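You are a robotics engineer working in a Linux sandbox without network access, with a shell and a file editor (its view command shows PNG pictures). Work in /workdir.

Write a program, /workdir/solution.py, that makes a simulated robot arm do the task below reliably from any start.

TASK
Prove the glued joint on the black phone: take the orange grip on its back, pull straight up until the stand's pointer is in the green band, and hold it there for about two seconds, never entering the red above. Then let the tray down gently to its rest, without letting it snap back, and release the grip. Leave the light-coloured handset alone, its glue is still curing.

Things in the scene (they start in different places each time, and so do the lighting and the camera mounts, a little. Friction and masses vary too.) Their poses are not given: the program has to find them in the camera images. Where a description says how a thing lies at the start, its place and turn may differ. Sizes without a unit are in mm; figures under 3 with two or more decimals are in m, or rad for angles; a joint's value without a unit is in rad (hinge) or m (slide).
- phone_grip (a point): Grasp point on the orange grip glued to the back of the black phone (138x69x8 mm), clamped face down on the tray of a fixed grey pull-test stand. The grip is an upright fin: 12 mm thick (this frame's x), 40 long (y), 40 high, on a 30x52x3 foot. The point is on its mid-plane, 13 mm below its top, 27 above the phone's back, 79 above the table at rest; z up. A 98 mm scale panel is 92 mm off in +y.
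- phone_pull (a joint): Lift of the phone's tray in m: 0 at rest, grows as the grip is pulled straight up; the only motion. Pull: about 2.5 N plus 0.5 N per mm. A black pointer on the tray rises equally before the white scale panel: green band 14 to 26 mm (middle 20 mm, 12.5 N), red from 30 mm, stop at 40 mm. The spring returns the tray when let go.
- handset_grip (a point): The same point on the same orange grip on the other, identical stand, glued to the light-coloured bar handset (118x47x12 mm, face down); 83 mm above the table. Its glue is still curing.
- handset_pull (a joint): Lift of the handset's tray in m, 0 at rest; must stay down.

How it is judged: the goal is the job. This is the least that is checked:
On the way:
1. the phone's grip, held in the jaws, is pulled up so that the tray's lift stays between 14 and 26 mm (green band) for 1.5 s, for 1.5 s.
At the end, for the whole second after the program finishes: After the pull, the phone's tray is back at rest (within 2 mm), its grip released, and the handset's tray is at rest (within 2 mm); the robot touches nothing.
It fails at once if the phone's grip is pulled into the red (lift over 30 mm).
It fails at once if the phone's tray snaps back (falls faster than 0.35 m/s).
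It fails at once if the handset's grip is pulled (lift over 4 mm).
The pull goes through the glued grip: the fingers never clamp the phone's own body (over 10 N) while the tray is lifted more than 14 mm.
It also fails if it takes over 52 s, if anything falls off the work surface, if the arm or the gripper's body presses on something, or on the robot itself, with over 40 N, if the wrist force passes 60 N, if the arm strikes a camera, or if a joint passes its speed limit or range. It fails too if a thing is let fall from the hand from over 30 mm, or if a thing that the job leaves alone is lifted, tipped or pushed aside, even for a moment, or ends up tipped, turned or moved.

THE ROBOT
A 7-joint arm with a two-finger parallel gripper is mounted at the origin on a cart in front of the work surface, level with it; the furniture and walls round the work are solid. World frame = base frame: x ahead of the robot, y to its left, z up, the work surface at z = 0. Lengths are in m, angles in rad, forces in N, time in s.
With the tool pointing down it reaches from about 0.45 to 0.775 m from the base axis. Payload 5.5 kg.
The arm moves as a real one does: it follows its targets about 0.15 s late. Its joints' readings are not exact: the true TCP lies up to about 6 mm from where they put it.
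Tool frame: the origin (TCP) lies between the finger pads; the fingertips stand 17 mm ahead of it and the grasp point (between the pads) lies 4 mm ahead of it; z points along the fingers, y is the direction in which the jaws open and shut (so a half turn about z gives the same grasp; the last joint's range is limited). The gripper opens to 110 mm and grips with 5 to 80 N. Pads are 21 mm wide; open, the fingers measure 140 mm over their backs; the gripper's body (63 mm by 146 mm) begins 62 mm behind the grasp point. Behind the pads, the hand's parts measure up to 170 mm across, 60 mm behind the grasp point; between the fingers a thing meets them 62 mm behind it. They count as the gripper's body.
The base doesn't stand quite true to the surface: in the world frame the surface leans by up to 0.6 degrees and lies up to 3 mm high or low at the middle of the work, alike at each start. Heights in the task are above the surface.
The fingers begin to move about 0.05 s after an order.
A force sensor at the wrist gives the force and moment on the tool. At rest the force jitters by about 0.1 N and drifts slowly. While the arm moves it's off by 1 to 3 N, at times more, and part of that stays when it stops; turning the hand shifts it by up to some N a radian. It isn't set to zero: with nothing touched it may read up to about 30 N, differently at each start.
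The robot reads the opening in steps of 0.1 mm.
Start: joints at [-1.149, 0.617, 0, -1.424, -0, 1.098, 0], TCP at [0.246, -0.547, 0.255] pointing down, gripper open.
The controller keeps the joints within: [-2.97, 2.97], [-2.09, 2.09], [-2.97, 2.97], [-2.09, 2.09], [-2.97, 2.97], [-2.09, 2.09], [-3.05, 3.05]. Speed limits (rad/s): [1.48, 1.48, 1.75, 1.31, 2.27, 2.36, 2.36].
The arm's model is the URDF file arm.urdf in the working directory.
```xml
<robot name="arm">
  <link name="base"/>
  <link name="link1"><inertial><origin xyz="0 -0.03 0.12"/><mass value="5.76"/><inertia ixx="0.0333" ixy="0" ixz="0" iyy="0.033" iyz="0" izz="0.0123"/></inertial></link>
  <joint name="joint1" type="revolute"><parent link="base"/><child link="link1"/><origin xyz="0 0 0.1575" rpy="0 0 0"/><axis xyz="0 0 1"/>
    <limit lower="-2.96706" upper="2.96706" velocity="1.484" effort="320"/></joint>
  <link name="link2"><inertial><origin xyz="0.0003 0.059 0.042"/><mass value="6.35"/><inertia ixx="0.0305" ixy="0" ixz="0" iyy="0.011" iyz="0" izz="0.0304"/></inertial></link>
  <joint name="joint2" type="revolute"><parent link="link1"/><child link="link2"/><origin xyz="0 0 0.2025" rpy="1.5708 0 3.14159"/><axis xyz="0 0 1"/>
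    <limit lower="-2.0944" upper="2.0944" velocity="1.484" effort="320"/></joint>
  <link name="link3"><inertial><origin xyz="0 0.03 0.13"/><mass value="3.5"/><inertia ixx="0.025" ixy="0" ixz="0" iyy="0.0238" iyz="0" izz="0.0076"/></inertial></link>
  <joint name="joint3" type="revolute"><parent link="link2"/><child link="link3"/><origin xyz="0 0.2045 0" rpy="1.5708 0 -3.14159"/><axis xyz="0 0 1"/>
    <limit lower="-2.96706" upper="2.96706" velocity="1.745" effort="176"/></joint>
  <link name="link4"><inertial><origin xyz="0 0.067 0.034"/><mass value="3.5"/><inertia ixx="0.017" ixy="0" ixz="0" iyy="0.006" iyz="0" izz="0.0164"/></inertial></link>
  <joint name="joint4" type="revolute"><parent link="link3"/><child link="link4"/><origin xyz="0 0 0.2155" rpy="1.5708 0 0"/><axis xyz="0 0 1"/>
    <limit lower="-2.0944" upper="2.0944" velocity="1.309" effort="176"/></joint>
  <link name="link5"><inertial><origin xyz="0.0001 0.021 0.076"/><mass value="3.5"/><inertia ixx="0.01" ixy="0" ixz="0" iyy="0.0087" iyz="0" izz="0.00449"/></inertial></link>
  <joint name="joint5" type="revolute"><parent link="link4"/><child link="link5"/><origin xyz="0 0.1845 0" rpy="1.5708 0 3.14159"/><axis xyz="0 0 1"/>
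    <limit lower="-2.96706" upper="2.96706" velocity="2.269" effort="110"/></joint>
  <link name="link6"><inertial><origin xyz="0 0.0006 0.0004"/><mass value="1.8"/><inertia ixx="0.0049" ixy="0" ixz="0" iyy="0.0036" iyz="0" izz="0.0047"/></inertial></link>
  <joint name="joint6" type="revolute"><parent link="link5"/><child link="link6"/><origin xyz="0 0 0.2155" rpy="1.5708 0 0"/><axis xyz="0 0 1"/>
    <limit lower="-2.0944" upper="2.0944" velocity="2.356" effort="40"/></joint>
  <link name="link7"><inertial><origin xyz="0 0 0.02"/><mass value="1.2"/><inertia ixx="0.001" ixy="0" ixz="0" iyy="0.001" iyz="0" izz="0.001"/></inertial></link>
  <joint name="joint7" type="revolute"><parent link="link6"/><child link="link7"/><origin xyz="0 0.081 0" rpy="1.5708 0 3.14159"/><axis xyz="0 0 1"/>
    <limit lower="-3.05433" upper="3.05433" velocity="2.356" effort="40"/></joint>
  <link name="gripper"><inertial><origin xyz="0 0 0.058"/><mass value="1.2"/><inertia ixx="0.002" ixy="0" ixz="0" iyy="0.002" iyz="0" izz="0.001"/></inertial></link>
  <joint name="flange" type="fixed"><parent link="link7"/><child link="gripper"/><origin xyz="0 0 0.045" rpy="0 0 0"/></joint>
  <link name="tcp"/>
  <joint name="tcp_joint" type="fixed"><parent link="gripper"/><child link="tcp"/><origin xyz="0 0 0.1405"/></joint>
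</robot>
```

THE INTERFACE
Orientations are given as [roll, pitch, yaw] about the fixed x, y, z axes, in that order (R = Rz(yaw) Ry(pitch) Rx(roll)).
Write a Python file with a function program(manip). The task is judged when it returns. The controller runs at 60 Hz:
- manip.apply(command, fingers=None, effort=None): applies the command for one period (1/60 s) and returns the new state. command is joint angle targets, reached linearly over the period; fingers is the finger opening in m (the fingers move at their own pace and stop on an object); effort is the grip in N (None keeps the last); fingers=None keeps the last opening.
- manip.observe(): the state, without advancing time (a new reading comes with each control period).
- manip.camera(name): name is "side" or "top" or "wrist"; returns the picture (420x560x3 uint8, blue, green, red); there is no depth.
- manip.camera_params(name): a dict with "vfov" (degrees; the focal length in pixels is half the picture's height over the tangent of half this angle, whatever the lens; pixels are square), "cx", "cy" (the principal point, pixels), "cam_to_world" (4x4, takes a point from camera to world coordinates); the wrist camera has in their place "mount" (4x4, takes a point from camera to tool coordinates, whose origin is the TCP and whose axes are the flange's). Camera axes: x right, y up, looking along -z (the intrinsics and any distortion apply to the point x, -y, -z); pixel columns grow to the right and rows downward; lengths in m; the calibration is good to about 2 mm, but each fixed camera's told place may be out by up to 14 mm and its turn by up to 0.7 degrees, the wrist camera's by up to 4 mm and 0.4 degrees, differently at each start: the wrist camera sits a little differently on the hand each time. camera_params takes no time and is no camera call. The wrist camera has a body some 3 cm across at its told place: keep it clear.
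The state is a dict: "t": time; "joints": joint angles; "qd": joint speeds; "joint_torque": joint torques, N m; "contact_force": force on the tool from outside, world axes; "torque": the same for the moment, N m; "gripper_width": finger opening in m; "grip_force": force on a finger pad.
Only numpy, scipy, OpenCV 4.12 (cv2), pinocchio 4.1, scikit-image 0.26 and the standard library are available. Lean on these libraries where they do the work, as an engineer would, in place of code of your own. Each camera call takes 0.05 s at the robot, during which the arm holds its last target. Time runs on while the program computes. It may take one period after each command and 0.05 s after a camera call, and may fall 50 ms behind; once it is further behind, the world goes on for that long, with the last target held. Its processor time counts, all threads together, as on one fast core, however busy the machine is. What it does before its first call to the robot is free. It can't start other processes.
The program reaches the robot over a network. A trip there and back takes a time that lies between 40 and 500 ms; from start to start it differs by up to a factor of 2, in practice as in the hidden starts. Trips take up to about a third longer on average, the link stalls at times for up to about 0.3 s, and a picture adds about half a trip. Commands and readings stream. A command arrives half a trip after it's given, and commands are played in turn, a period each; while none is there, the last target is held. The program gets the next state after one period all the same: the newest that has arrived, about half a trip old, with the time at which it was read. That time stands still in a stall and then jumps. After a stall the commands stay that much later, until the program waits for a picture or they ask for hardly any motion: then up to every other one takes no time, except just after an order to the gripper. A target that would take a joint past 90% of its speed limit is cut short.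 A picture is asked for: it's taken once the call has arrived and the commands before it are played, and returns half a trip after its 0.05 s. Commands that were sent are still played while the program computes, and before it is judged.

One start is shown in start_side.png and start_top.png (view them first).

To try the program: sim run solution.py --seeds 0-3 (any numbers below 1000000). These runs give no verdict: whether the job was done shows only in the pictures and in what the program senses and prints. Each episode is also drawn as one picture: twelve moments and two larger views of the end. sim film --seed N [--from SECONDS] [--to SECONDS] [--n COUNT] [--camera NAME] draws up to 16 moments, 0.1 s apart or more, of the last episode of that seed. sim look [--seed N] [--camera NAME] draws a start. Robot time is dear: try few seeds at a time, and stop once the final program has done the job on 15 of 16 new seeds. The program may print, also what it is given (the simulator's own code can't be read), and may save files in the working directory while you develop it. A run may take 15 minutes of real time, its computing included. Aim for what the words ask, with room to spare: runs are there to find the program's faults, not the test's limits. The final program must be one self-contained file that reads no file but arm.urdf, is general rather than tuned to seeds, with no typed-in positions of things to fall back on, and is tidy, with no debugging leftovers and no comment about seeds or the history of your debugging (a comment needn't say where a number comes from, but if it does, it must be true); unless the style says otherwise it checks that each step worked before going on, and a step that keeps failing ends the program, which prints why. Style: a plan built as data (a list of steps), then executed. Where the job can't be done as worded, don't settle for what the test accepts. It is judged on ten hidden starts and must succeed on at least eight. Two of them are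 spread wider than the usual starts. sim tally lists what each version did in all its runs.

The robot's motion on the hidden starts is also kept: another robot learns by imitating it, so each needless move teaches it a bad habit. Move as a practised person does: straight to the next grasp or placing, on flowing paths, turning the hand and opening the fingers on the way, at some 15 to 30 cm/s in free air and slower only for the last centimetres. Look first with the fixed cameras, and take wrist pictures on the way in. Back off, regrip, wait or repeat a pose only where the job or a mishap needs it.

View /workdir/start_side.png

View /workdir/start_top.png

```bash
cd /workdir; ls -la; sim --help; nproc; python3 -c "import cv2,pinocchio;print(cv2.__version__)"
```

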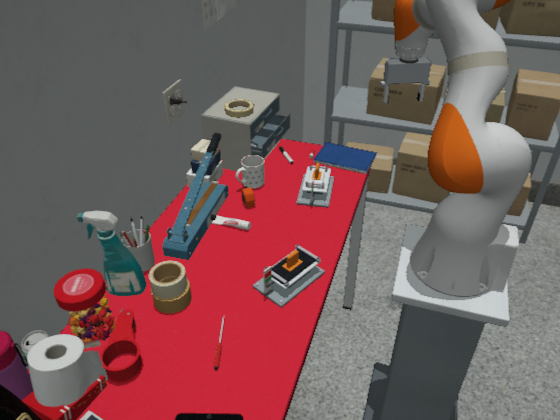

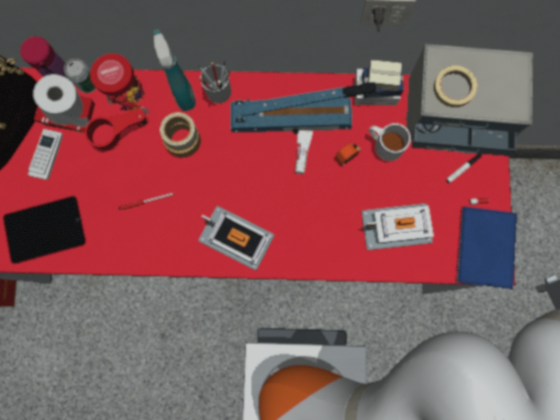

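```text
total 576
drwxr-xr-x  3 agent agent   4096 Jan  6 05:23 .
drwxr-xr-x 23 root  root    4096 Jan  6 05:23 ..
-rw-r--r--  1 agent agent   3287 Jan  1  1970 arm.urdf
drwxr-xr-x  2 agent agent   4096 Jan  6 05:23 pics
-rw-r--r--  1 agent agent 297866 Jan  1  1970 start_side.png
-rw-r--r--  1 agent agent 272470 Jan  1  1970 start_top.png
usage: sim [-h] {run,look,film,tally} ...

positional arguments:
  {run,look,film,tally}

options:
  -h, --help            show this help message and exit
4
4.12.0
```

```bash
cd /workdir; for c in run look film tally; do sim $c --help; done; ls pics; for s in 0 1 2 3 4 5; do sim look --seed $s; done; ls pics
```

```text
usage: sim run [-h] [--seeds SEEDS] [--film] program

positional arguments:
  program

options:
  -h, --help     show this help message and exit
  --seeds SEEDS
  --film
usage: sim look [-h] [--seed SEED] [--camera CAMERA]

options:
  -h, --help       show this help message and exit
  --seed SEED
  --camera CAMERA
usage: sim film [-h] [--seed SEED] [--from START] [--to STOP] [--n N]
                [--camera CAMERA]

options:
  -h, --help       show this help message and exit
  --seed SEED
  --from START
  --to STOP
  --n N
  --camera CAMERA
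usage: sim tally [-h] [program]

positional arguments:
  program

options:
  -h, --help  show this help message and exit
picture: /workdir/pics/look_1.png
picture: /workdir/pics/look_2.png
picture: /workdir/pics/look_3.png
picture: /workdir/pics/look_4.png
picture: /workdir/pics/look_5.png
picture: /workdir/pics/look_6.png
look_1.png
look_2.png
look_3.png
look_4.png
look_5.png
look_6.png
```

```bash
cd /workdir; python3 -c "
import cv2
for i in range(1,7): print(cv2.imread(f'pics/look_{i}.png').shape)"
```

View /workdir/pics/look_2.png

```text
(420, 560, 3)
(420, 560, 3)
(420, 560, 3)
(420, 560, 3)
(420, 560, 3)
(420, 560, 3)
```

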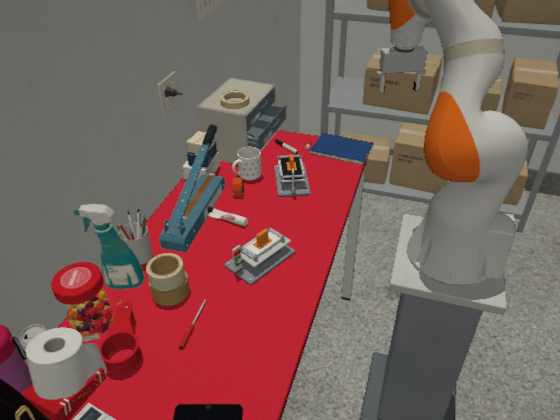

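```bash
cd /workdir; mkdir -p dev; for s in $(seq 0 23); do f=$(sim look --seed $s --camera top | awk '{print $2}'); cp $f dev/top_$s.png;  f=$(sim look --seed $s --camera side | awk '{print $2}'); cp $f dev/side_$s.png; done; sim look --seed 0 --camera wrist; python3 -c "
import cv2,numpy as np
ims=[cv2.imread(f'dev/top_{i}.png')[60:320,80:540] for i in range(24)]
cv2.imwrite('dev/m.png',np.vstack([np.hstack(ims[r*4:r*4+4]) for r in range(6)]))"
```

View /workdir/dev/m.png

```text
picture: /workdir/pics/look_55.png
```

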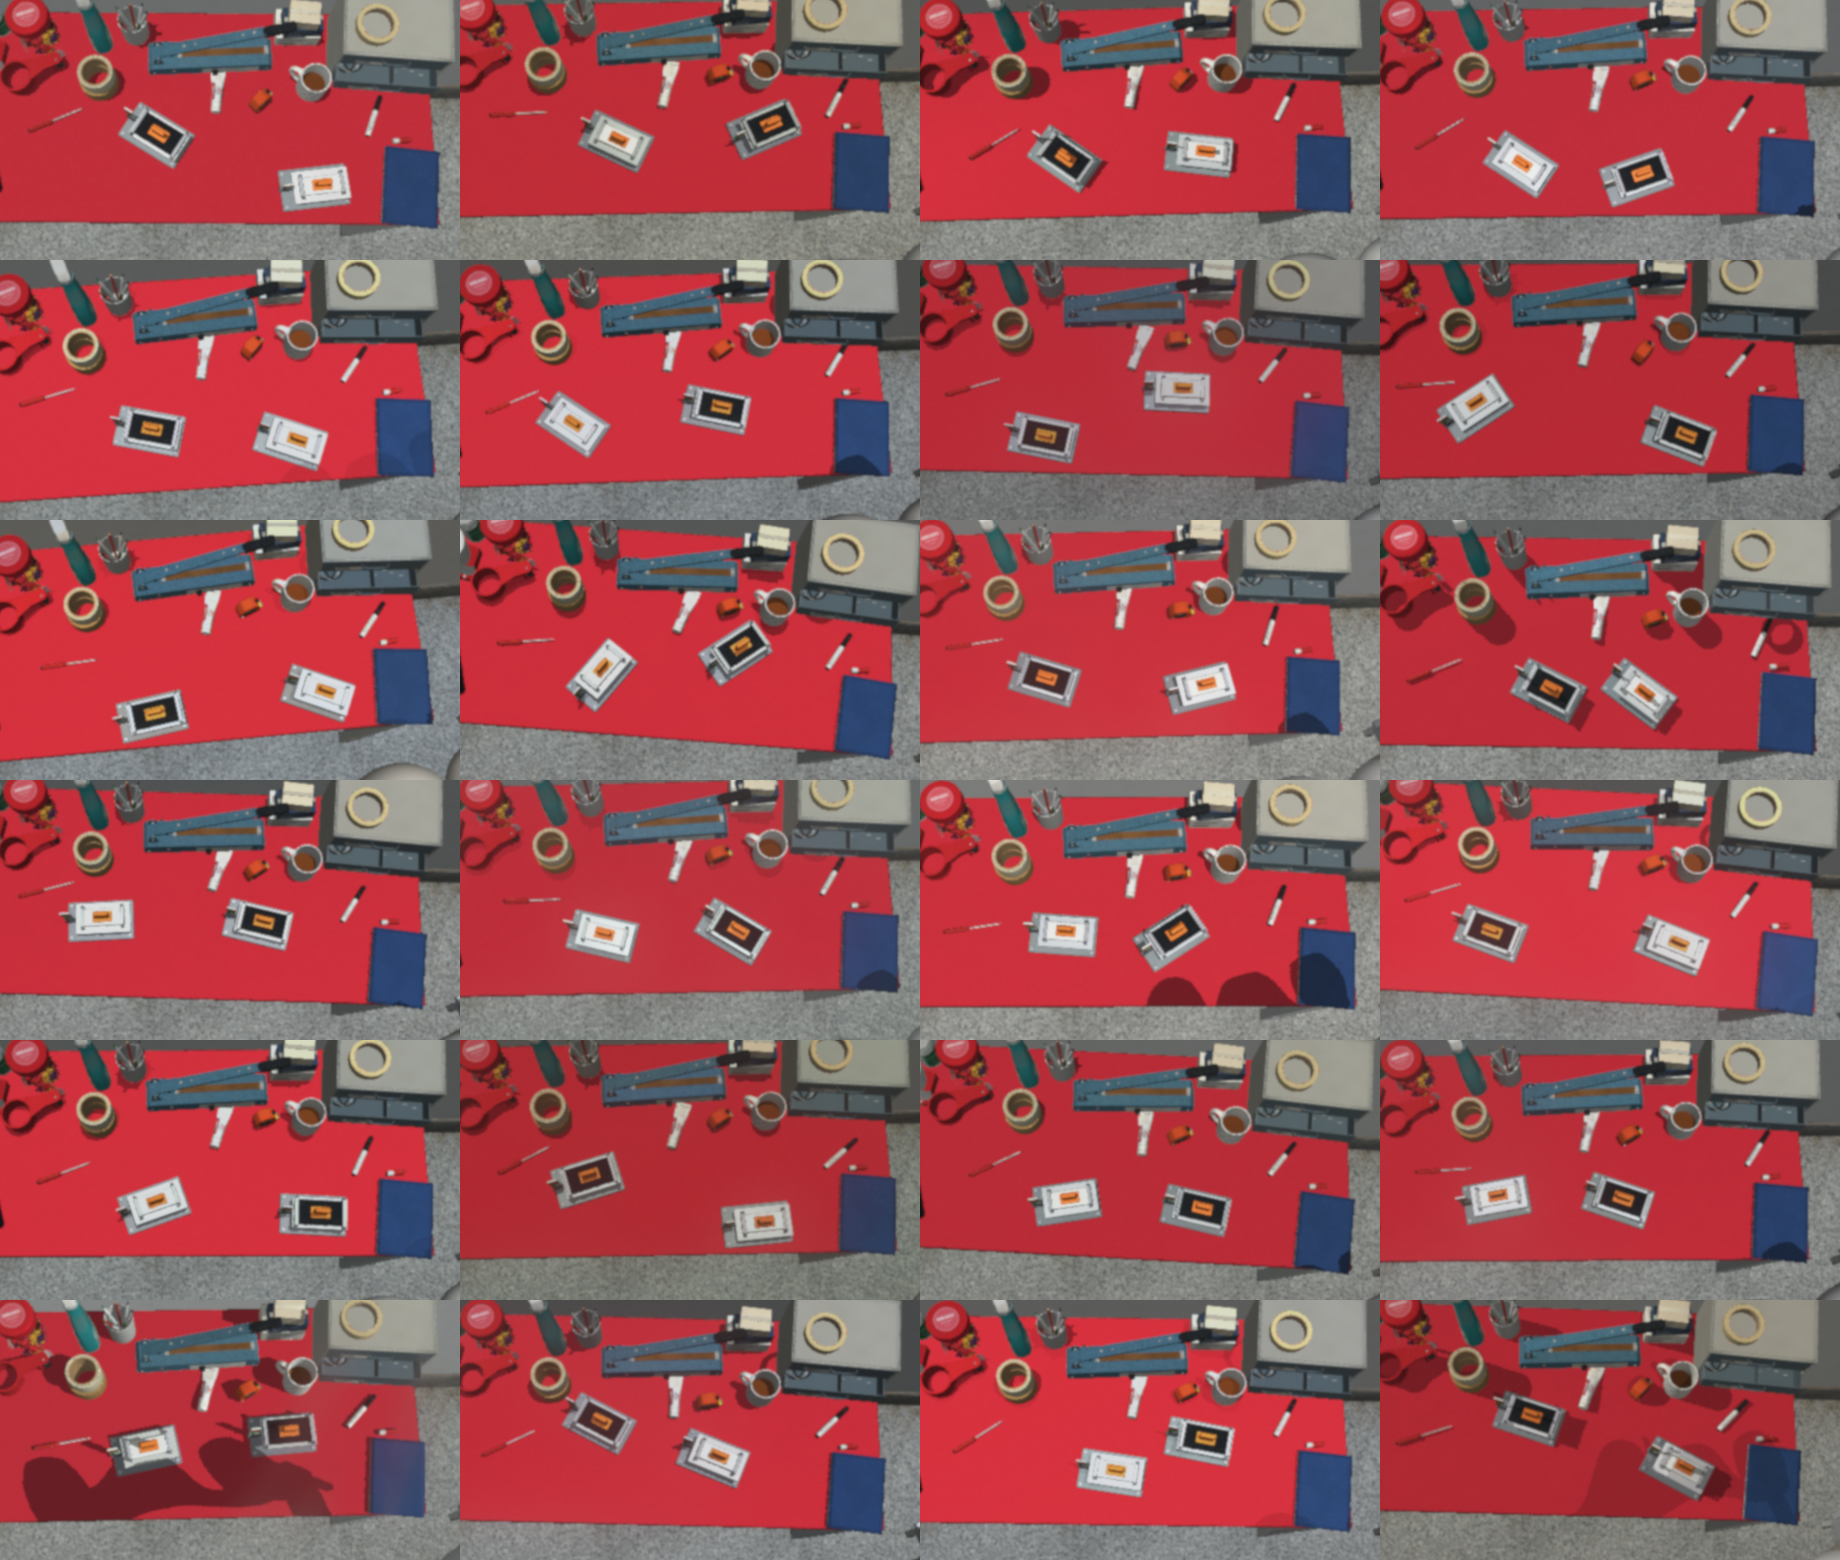

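```bash
cd /workdir; cat > dev/p0.py <<'E'
import numpy as np, pickle, time
def program(manip):
    np.set_printoptions(precision=4,suppress=True)
    for n in ("top","side","wrist"):
        print(n, manip.camera_params(n))
    print(manip.observe())
    for n in ("top","side","wrist"):
        im=manip.camera(n); print(manip.observe()['t'])
    q=manip.observe()['joints']
    print([round(manip.apply(q)['t'],3) for i in range(40)])
E
sim run dev/p0.py --seeds 0; python3 -c "
import cv2,numpy as np
a=cv2.resize(cv2.imread('start_top.png')[180:290,180:450],None,fx=5,fy=5,interpolation=cv2.INTER_CUBIC)
b=cv2.resize(cv2.imread('start_side.png')[150:320,150:420],None,fx=5,fy=5,interpolation=cv2.INTER_CUBIC)
cv2.imwrite('dev/m.png',np.vstack([a,b]))"
```

View /workdir/dev/m.png

View /workdir/pics/look_55.png

```text
seed 0: ran (2.66 s)
  peaks (forces smoothed over 0.04 s; joint_speed as a share of its limit): {'wrist_N': 0.03, 'joint_speed': 0.0}
  printed:
    top {'vfov': 41.83993892801819, 'cx': 284.75562291064574, 'cy': 207.24688209133453, 'cam_to_world': array([[-0.0031,  0.9797, -0.2007,  0.2302],
           [-1.    , -0.0028,  0.0018,  0.0684],
           [ 0.0012,  0.2007,  0.9797,  1.4744],
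           [ 0.    ,  0.    ,  0.    ,  1.    ]])}
    side {'vfov': 46.45353362670085, 'cx': 284.03169132130853, 'cy': 207.73844044036682, 'cam_to_world': array([[-0.9497,  0.1806, -0.2558,  0.1222],
           [-0.3129, -0.5798,  0.7523,  1.1122],
           [-0.0125,  0.7945,  0.6071,  0.9506],
           [ 0.    ,  0.    ,  0.    ,  1.    ]])}
    wrist {'vfov': 63.81542101876624, 'cx': 282.0401605045607, 'cy': 213.92670018896766, 'mount': array([[-0.0013, -0.9447, -0.3279, -0.0848],
           [-1.    ,  0.0016, -0.0007,  0.0188],
           [ 0.0012,  0.3279, -0.9447, -0.1217],
           [ 0.    ,  0.    ,  0.    ,  1.    ]])}
    {'t': 0.0, 'joints': array([-1.149 ,  0.6173,  0.    , -1.4244, -0.    ,  1.0983,  0.    ]), 'qd': array([-0.0016, -0.0006, -0.0013, -0.    ,  0.0008,  0.0025,  0.0002]), 'joint_torque': array([ -0.3264, -60.3078,  -0.7199,  24.5791,  -0.6522,   0.0319,
             0.005 ]), 'contact_force': array([  4.5443,   8.7918, -14.73  ]), 'torque': array([ 0.3129, -0.2993, -0.084 ]), 'grip_force': 0.0, 'gripper_width': 0.11051899999999999}
    0.1583
    0.375
    0.575
    [0.592, 0.625, 0.633, 0.642, 0.658, 0.692, 0.7, 0.708, 0.717, 0.717, 0.758, 0.783, 0.808, 0.825, 0.842, 0.858, 0.867, 0.875, 0.892, 0.917, 0.942, 0.958, 0.967, 0.983, 1.008, 1.025, 1.033, 1.042, 1.058, 1.092, 1.1, 1.108, 1.125, 1.15, 1.167, 1.183, 1.2, 1.217, 1.233, 1.233]
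seed 0 drawn, picture: /workdir/pics/film_1_0.png
1 run
```

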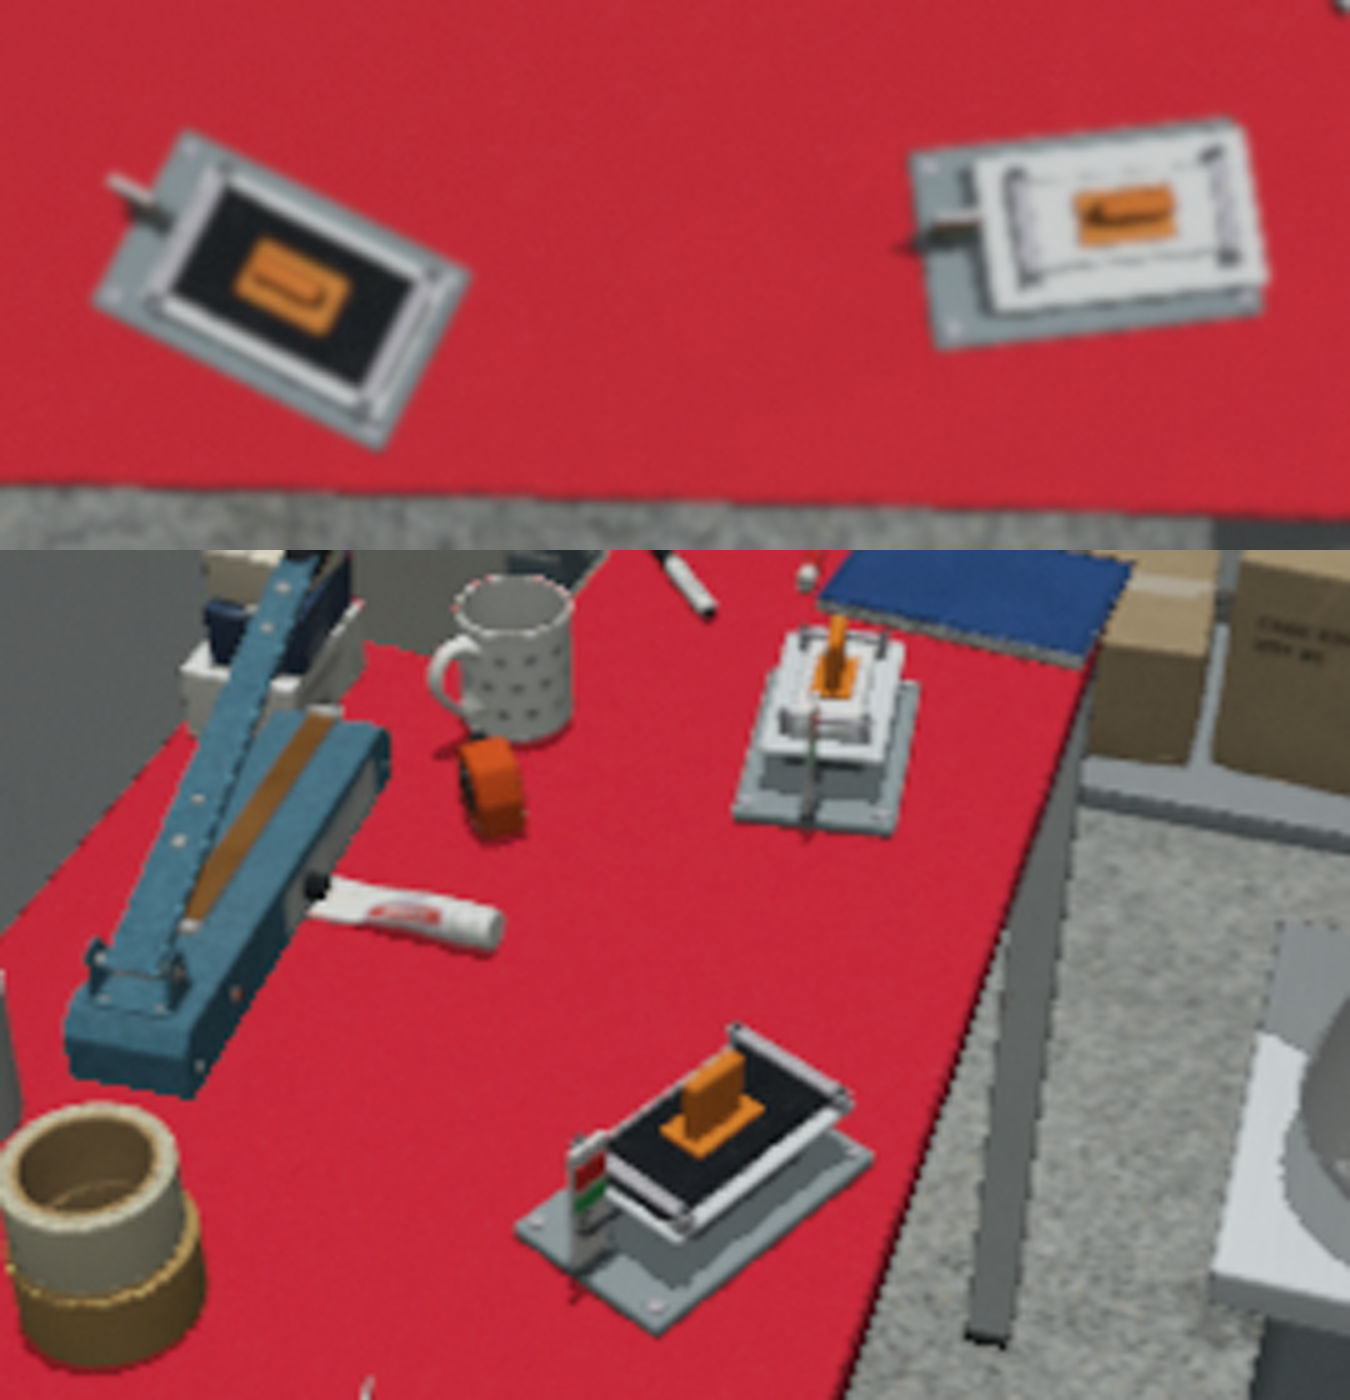

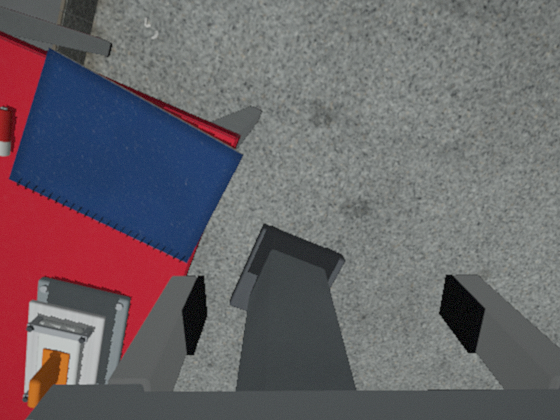

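```bash
cd /workdir; for s in $(seq 24 59); do f=$(sim look --seed $s --camera top | awk '{print $2}'); cp $f dev/top_$s.png; done
cat > dev/hue.py <<'E'
import cv2,numpy as np
out=[]
for i in range(60):
    im=cv2.imread(f'dev/top_{i}.png'); h=cv2.cvtColor(im,cv2.COLOR_BGR2HSV)
    m=cv2.inRange(h,(8,90,60),(24,255,255))
    if i in (6,17,20,23,11,8):
        v=im.copy(); v[m>0]=(0,255,0); out.append(cv2.resize(v[100:300,150:450],None,fx=2,fy=2,interpolation=0))
cv2.imwrite('dev/m.png',np.vstack([np.hstack(out[:3]),np.hstack(out[3:])]))
ims=[cv2.imread(f'dev/top_{i}.png')[110:310,140:470] for i in range(24,60)]
cv2.imwrite('dev/m2.png',np.vstack([np.hstack(ims[r*6:r*6+6]) for r in range(6)]))
E
python3 dev/hue.py
```

View /workdir/dev/m.png

View /workdir/dev/m2.png

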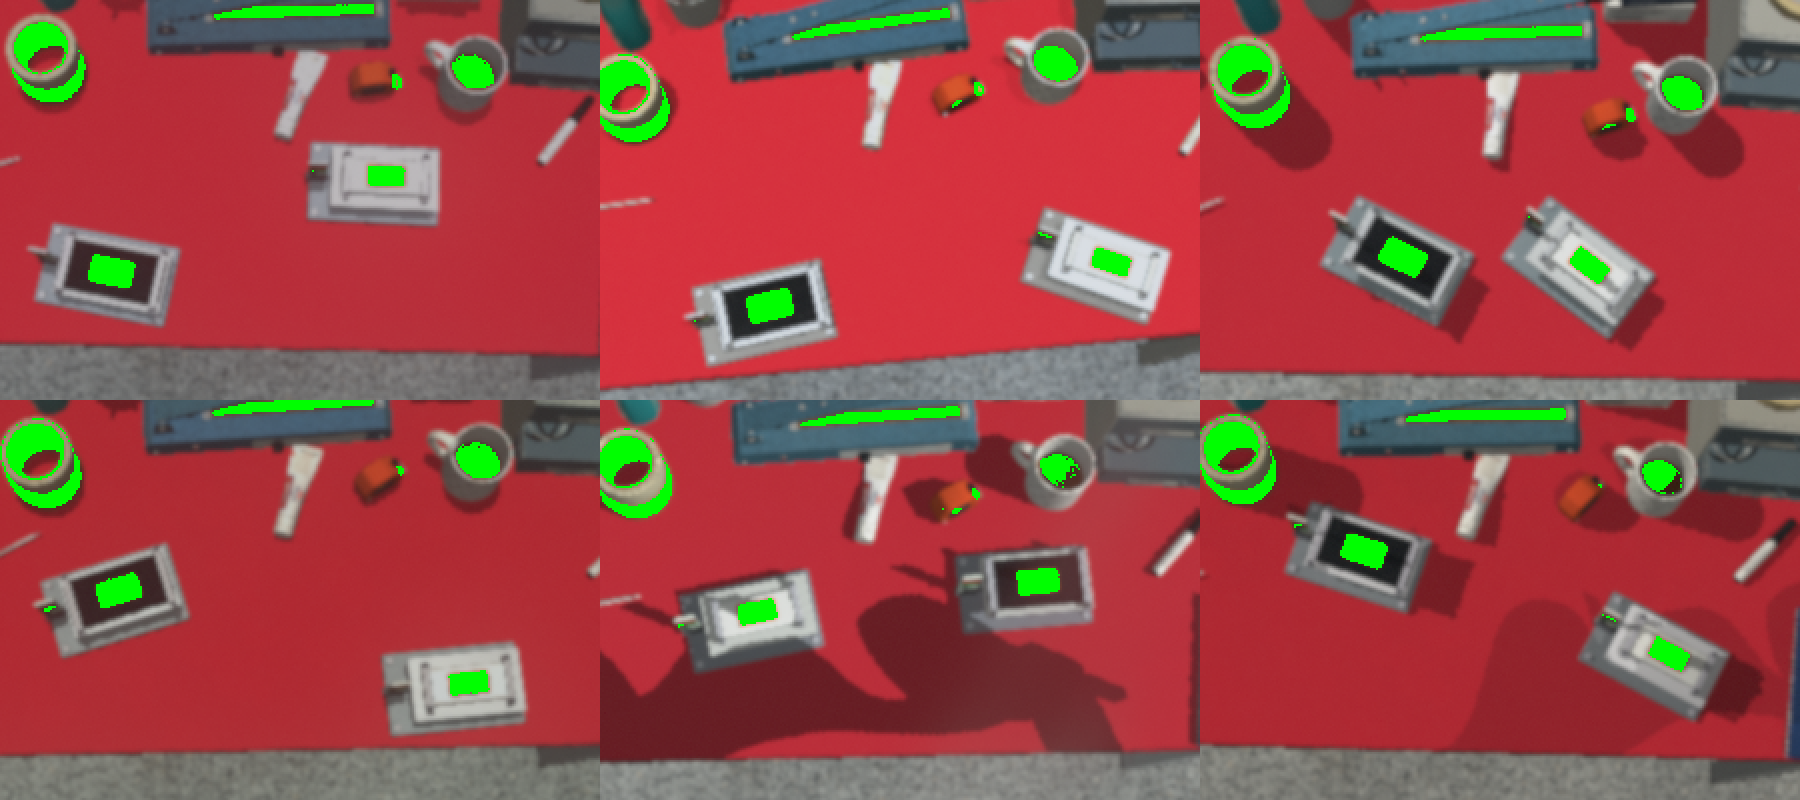

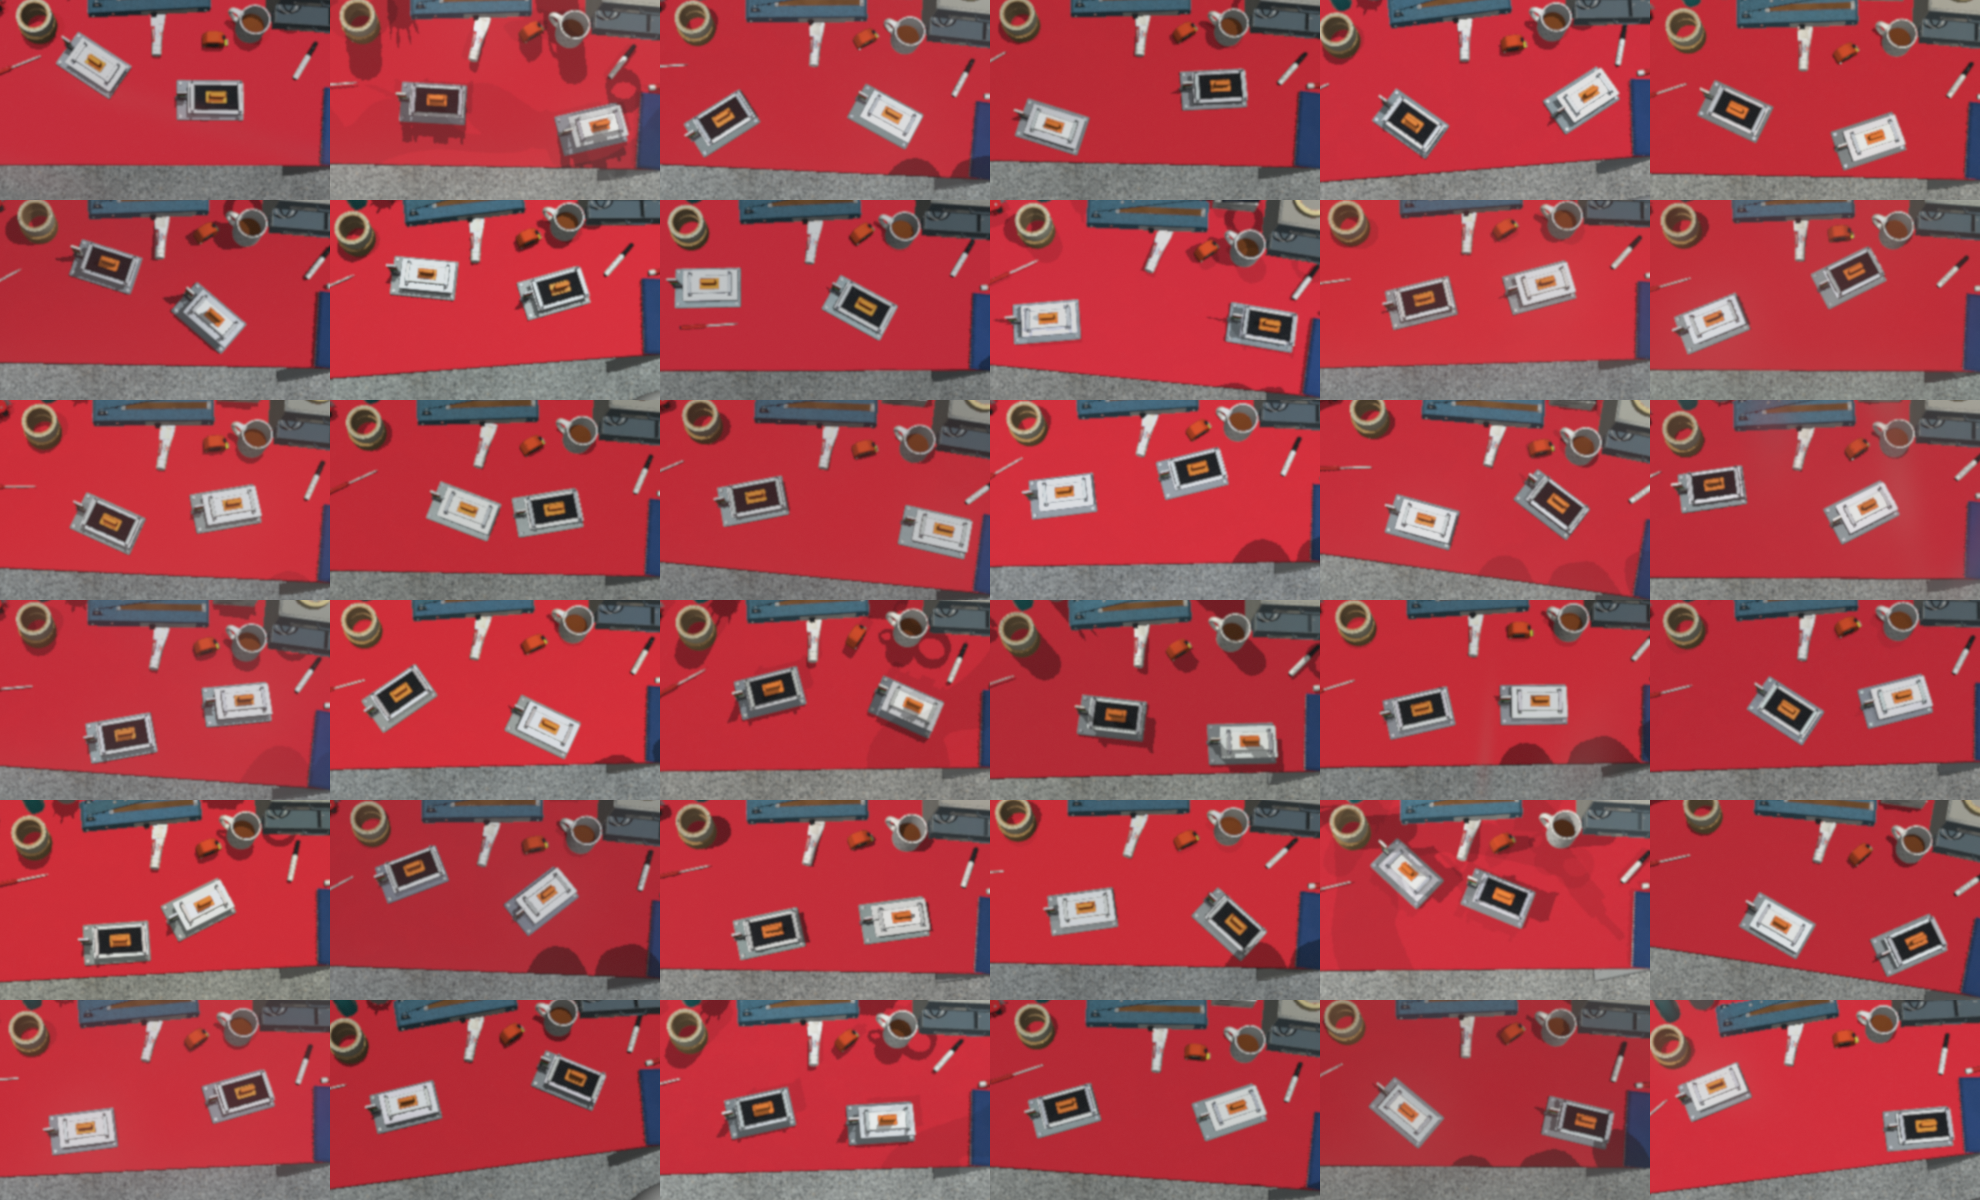

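```bash
cd /workdir; cat > dev/base.py <<'E'
import cv2
import numpy as np
import pinocchio as pin
from scipy.ndimage import map_coordinates
cv2.setNumThreads(1)
DT=1/60
class Camera:
    def __init__(self, params, to_world):
        self.focal = 210 / np.tan(np.radians(params["vfov"]) / 2)
        self.centre = np.array([params["cx"], params["cy"]])
        self.rot = to_world[:3, :3] * [1, -1, -1]
        self.pos = to_world[:3, 3]
    def project(self, points):
        p = (points - self.pos) @ self.rot
        return self.centre + self.focal * p[..., :2] / p[..., 2:]
    def on_plane(self, pixels, z):
        xy = (np.asarray(pixels, float) - self.centre) / self.focal
        rays = np.concatenate([xy, np.ones_like(xy[..., :1])], axis=-1) @ self.rot.T
        return self.pos + rays * (z - self.pos[2]) / rays[..., 2:]
def rot_z(a): return pin.rpy.rpyToMatrix(0.,0.,float(a))
def sample(image, px):
    return cv2.remap(image, px[...,0].astype(np.float32), px[...,1].astype(np.float32), cv2.INTER_LINEAR)
def orange(image):
    return cv2.inRange(cv2.cvtColor(image,cv2.COLOR_BGR2HSV),(8,90,50),(24,255,255))
def cands(image,cam):
    x,y=np.meshgrid(np.arange(-.040,.0401,.004),np.arange(-.068,.0681,.004))
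    grid=np.dstack([x,y,0*x])
    t=np.full(x.shape+(3,),190,np.float32)
    t[(abs(x)<.0345)&(abs(y)<.058)]=35
    t[(abs(x)<.015)&(abs(y)<.026)]=(45,115,200)
    n,lab,st,cen=cv2.connectedComponentsWithStats(orange(image))
    out=[]
    for s,c in zip(st[1:],cen[1:]):
        p=cam.on_plane(c,.055)
        area=s[4]*(np.linalg.norm(p-cam.pos)/cam.focal)**2/(.03*.052)
        if not .4<area<2.2: continue
        best=max((cv2.matchTemplate(sample(image,cam.project(p+grid@rot_z(a).T)).astype(np.float32),t,cv2.TM_CCOEFF_NORMED).item(),a) for a in np.radians(np.arange(-90,90,2)))
        out.append((best[0],best[1],p,area))
    return sorted(out,key=lambda o:-o[0])
class Arm:
    def __init__(s):
        s.model=pin.buildModelFromUrdf("arm.urdf"); s.data=s.model.createData(); s.f=s.model.getFrameId("tcp")
    def fk(s,q):
        pin.framesForwardKinematics(s.model,s.data,q); return s.data.oMf[s.f].copy()
    def ik(s,p,yaw,q):
        R=rot_z(yaw)@np.diag([1.,-1,-1]); q=q.copy(); free=[0,1,3,5,6]
        for _ in range(50):
            T=s.fk(q); e=np.r_[p-T.translation,pin.log3(R@T.rotation.T)]
            if np.abs(e).max()<1e-6: break
            J=pin.computeFrameJacobian(s.model,s.data,q,s.f,pin.LOCAL_WORLD_ALIGNED)[:,free]
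            q[free]+=np.linalg.lstsq(J,e,rcond=None)[0]
        return q
E
cat > dev/t1.py <<'E'
exec(open('dev/base.py').read())
P={'vfov': 41.84, 'cx': 284.7, 'cy': 207.2}
M=np.array([[-0.0031,  0.9797, -0.2007,  0.2302],[-1.    , -0.0028,  0.0018,  0.0684],[ 0.0012,  0.2007,  0.9797,  1.4744],[0,0,0,1]])
for i in range(60):
    c=cands(cv2.imread(f'dev/top_{i}.png'),Camera(P,M))
    print(i,[round(o[0],2) for o in c],round(np.degrees(c[0][1])),c[0][2].round(3),round(c[0][3],2))
print(Arm().fk(np.array([-1.149, 0.617, 0, -1.424, -0, 1.098, 0])))
E
python3 dev/t1.py
```

```text
0 [0.9, 0.23, 0.15, 0.04, 0.03, -0.0, -0.02, -0.08] -32 [0.56  0.189 0.055] 1.46
1 [0.9, 0.25, 0.13, 0.01, -0.04, -0.12] 24 [ 0.586 -0.217  0.055] 1.55
2 [0.87, 0.24, 0.13, 0.05, 0.03, -0.05, -0.1] -36 [0.495 0.222 0.055] 1.4
3 [0.91, 0.24, 0.13, 0.06, 0.0, -0.0, -0.04, -0.07] 20 [ 0.452 -0.084  0.055] 1.43
4 [0.92, 0.23, 0.16, 0.08, 0.06, 0.0, -0.09] -10 [0.465 0.205 0.055] 1.41
5 [0.88, 0.2, 0.16, 0.13, -0.01, -0.03, -0.09] -12 [ 0.523 -0.083  0.055] 1.36
6 [0.91, 0.22, 0.17, 0.03, 0.03, 0.02, -0.02, -0.09] -12 [0.447 0.273 0.055] 1.37
7 [0.91, 0.24, 0.16, 0.09, 0.04, -0.0, -0.08] -22 [ 0.447 -0.198  0.055] 1.49
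8 [0.91, 0.22, 0.16, 0.06, 0.02, -0.0, -0.03, -0.09] 14 [0.402 0.196 0.055] 1.42
9 [0.88, 0.22, 0.17, 0.05, 0.03, 0.0, -0.02, -0.07] 34 [ 0.579 -0.137  0.055] 1.42
10 [0.89, 0.23, 0.16, -0.02, -0.03, -0.04, -0.07] -18 [0.495 0.272 0.055] 1.23
11 [0.91, 0.25, 0.14, 0.06, 0.04, -0.04, -0.04, -0.15] -28 [0.465 0.154 0.055] 1.4
12 [0.88, 0.22, 0.17, 0.09, 0.04, -0.01, -0.02, -0.09] -14 [ 0.537 -0.089  0.055] 1.39
13 [0.92, 0.23, 0.15, 0.06, 0.0, 0.0, -0.06] -32 [ 0.513 -0.127  0.055] 1.37
14 [0.91, 0.23, 0.15, 0.08, 0.01, -0.04, -0.05, -0.05] 32 [ 0.51  -0.07   0.055] 1.42
15 [0.93, 0.24, 0.17, 0.09, 0.0, -0.01, -0.03, -0.07] -20 [0.513 0.311 0.055] 1.38
16 [0.89, 0.22, 0.18, 0.07, 0.02, 0.02, 0.0, -0.09] -4 [ 0.454 -0.237  0.055] 1.43
17 [0.92, 0.25, 0.21, 0.14, 0.05, 0.02, 0.0] 18 [0.555 0.266 0.055] 1.32
18 [0.89, 0.21, 0.14, -0.02, -0.03, -0.05, -0.06, -0.07] -14 [ 0.466 -0.136  0.055] 1.45
19 [0.89, 0.22, 0.15, 0.06, -0.03, -0.04, -0.07] -18 [ 0.491 -0.035  0.055] 1.32
20 [0.88, 0.15, 0.15, 0.05, 0.02, -0.04, -0.12] 6 [ 0.566 -0.157  0.055] 1.21
21 [0.88, 0.22, 0.16, 0.03, 0.03, -0.03, -0.08] -28 [0.594 0.234 0.055] 1.21
22 [0.89, 0.22, 0.15, 0.05, 0.03, 0.03, -0.01, -0.08] -12 [ 0.545 -0.148  0.055] 1.41
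23 [0.88, 0.23, 0.15, 0.05, -0.01, -0.02, -0.09] -18 [0.609 0.207 0.055] 1.38
24 [0.92, 0.26, 0.17, 0.11, 0.05, 0.04, 0.01, -0.1] 0 [ 0.522 -0.122  0.055] 1.42
25 [0.86, 0.26, 0.15, 0.07, -0.05, -0.05, -0.13] -4 [0.515 0.167 0.055] 1.14
26 [0.9, 0.23, 0.14, 0.02, 0.0, -0.0, -0.03, -0.06] 32 [0.468 0.28  0.055] 1.41
27 [0.86, 0.23, 0.14, 0.01, 0.0, -0.08, -0.1] 4 [ 0.553 -0.161  0.055] 1.42
28 [0.92, 0.24, 0.16, 0.05, 0.01, -0.09, -0.09] -36 [0.454 0.203 0.055] 1.42
29 [0.91, 0.23, 0.17, 0.04, 0.03, -0.03, -0.04, -0.06] -26 [0.489 0.218 0.055] 1.43
30 [0.87, 0.22, 0.15, -0.0, -0.0, -0.01, -0.05, -0.06] -18 [0.615 0.162 0.055] 1.21
31 [0.87, 0.22, 0.16, 0.08, 0.07, 0.01, -0.06, -0.08] 16 [ 0.547 -0.16   0.055] 1.37
32 [0.9, 0.23, 0.18, 0.14, 0.03, 0.0, -0.09] -30 [ 0.497 -0.094  0.055] 1.37
33 [0.89, 0.21, 0.17, 0.08, 0.04, 0.03, 0.02, -0.01, -0.06] -10 [ 0.447 -0.286  0.055] 1.5
34 [0.91, 0.23, 0.16, 0.06, 0.04, 0.01, -0.08] 14 [0.519 0.174 0.055] 1.27
35 [0.9, 0.24, 0.15, 0.03, 0.02, 0.01, -0.06] 26 [ 0.592 -0.092  0.055] 1.21
36 [0.91, 0.21, 0.16, 0.04, 0.02, -0.02, -0.04, -0.09] -24 [0.456 0.156 0.055] 1.37
37 [0.9, 0.23, 0.15, 0.07, 0.06, 0.03, 0.0, -0.09] 10 [ 0.491 -0.142  0.055] 1.42
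38 [0.9, 0.23, 0.17, 0.09, 0.03, 0.02, -0.02, -0.08] 12 [0.525 0.196 0.055] 1.37
39 [0.91, 0.22, 0.16, 0.04, 0.02, -0.02, -0.03, -0.07] 14 [ 0.601 -0.102  0.055] 1.41
40 [0.88, 0.24, 0.15, 0.09, 0.04, 0.02, 0.0, -0.08] -38 [ 0.505 -0.179  0.055] 1.36
41 [0.87, 0.23, 0.15, 0.07, 0.01, -0.03, -0.09] 8 [0.558 0.28  0.055] 1.35
42 [0.9, 0.24, 0.17, 0.09, 0.0, 0.0, -0.03, -0.07] 10 [0.425 0.118 0.055] 1.28
43 [0.9, 0.22, 0.21, 0.14, 0.09, 0.06, -0.01, -0.08] 36 [0.536 0.262 0.055] 1.45
44 [0.89, 0.24, 0.16, 0.07, 0.04, -0.06, -0.06, -0.08] 14 [0.547 0.151 0.055] 1.42
45 [0.86, 0.25, 0.14, 0.07, -0.04, -0.05, -0.05] -6 [0.474 0.117 0.055] 1.38
46 [0.92, 0.22, 0.16, 0.09, 0.05, 0.0, -0.01, -0.08] 12 [0.492 0.18  0.055] 1.41
47 [0.93, 0.23, 0.15, 0.02, -0.02, -0.02, -0.08] -34 [0.489 0.083 0.055] 1.44
48 [0.9, 0.22, 0.15, 0.12, 0.12, 0.02, -0.03, -0.06] 4 [0.408 0.131 0.055] 1.39
49 [0.88, 0.23, 0.14, 0.05, -0.0, -0.03, -0.08] 22 [0.602 0.228 0.055] 1.31
50 [0.89, 0.24, 0.15, 0.06, 0.04, 0.02, -0.06, -0.06] 12 [0.435 0.151 0.055] 1.39
51 [0.89, 0.24, 0.16, 0.04, 0.02, -0.01, -0.07] -44 [ 0.449 -0.197  0.055] 1.47
52 [0.9, 0.22, 0.15, 0.04, -0.04, -0.04, -0.09] -22 [ 0.524 -0.036  0.055] 1.4
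53 [0.88, 0.23, 0.14, 0.08, 0.06, 0.02, -0.0, -0.01, -0.09] 24 [ 0.406 -0.249  0.055] 1.5
54 [0.88, 0.21, 0.16, 0.03, 0.01, -0.01, -0.1] 16 [ 0.537 -0.199  0.055] 1.32
55 [0.84, 0.23, 0.16, 0.05, 0.03, -0.04, -0.1] -24 [ 0.575 -0.202  0.055] 1.49
56 [0.89, 0.24, 0.14, 0.04, -0.06, -0.06, -0.09] 12 [0.492 0.176 0.055] 1.37
57 [0.89, 0.22, 0.16, 0.01, -0.0, -0.01, -0.01, -0.06] 16 [0.5   0.246 0.055] 1.4
58 [0.87, 0.22, 0.15, 0.03, -0.03, -0.03, -0.06] -14 [ 0.457 -0.249  0.055] 1.25
59 [0.89, 0.21, 0.17, 0.06, 0.03, -0.06, -0.07] 6 [ 0.446 -0.276  0.055] 1.5
  R =
  -0.409398    0.912355  0.00106214
   0.912352      0.4094 -0.00236219
   -0.00259 1.97391e-06   -0.999997
  p =  0.245757 -0.547676  0.254831
```

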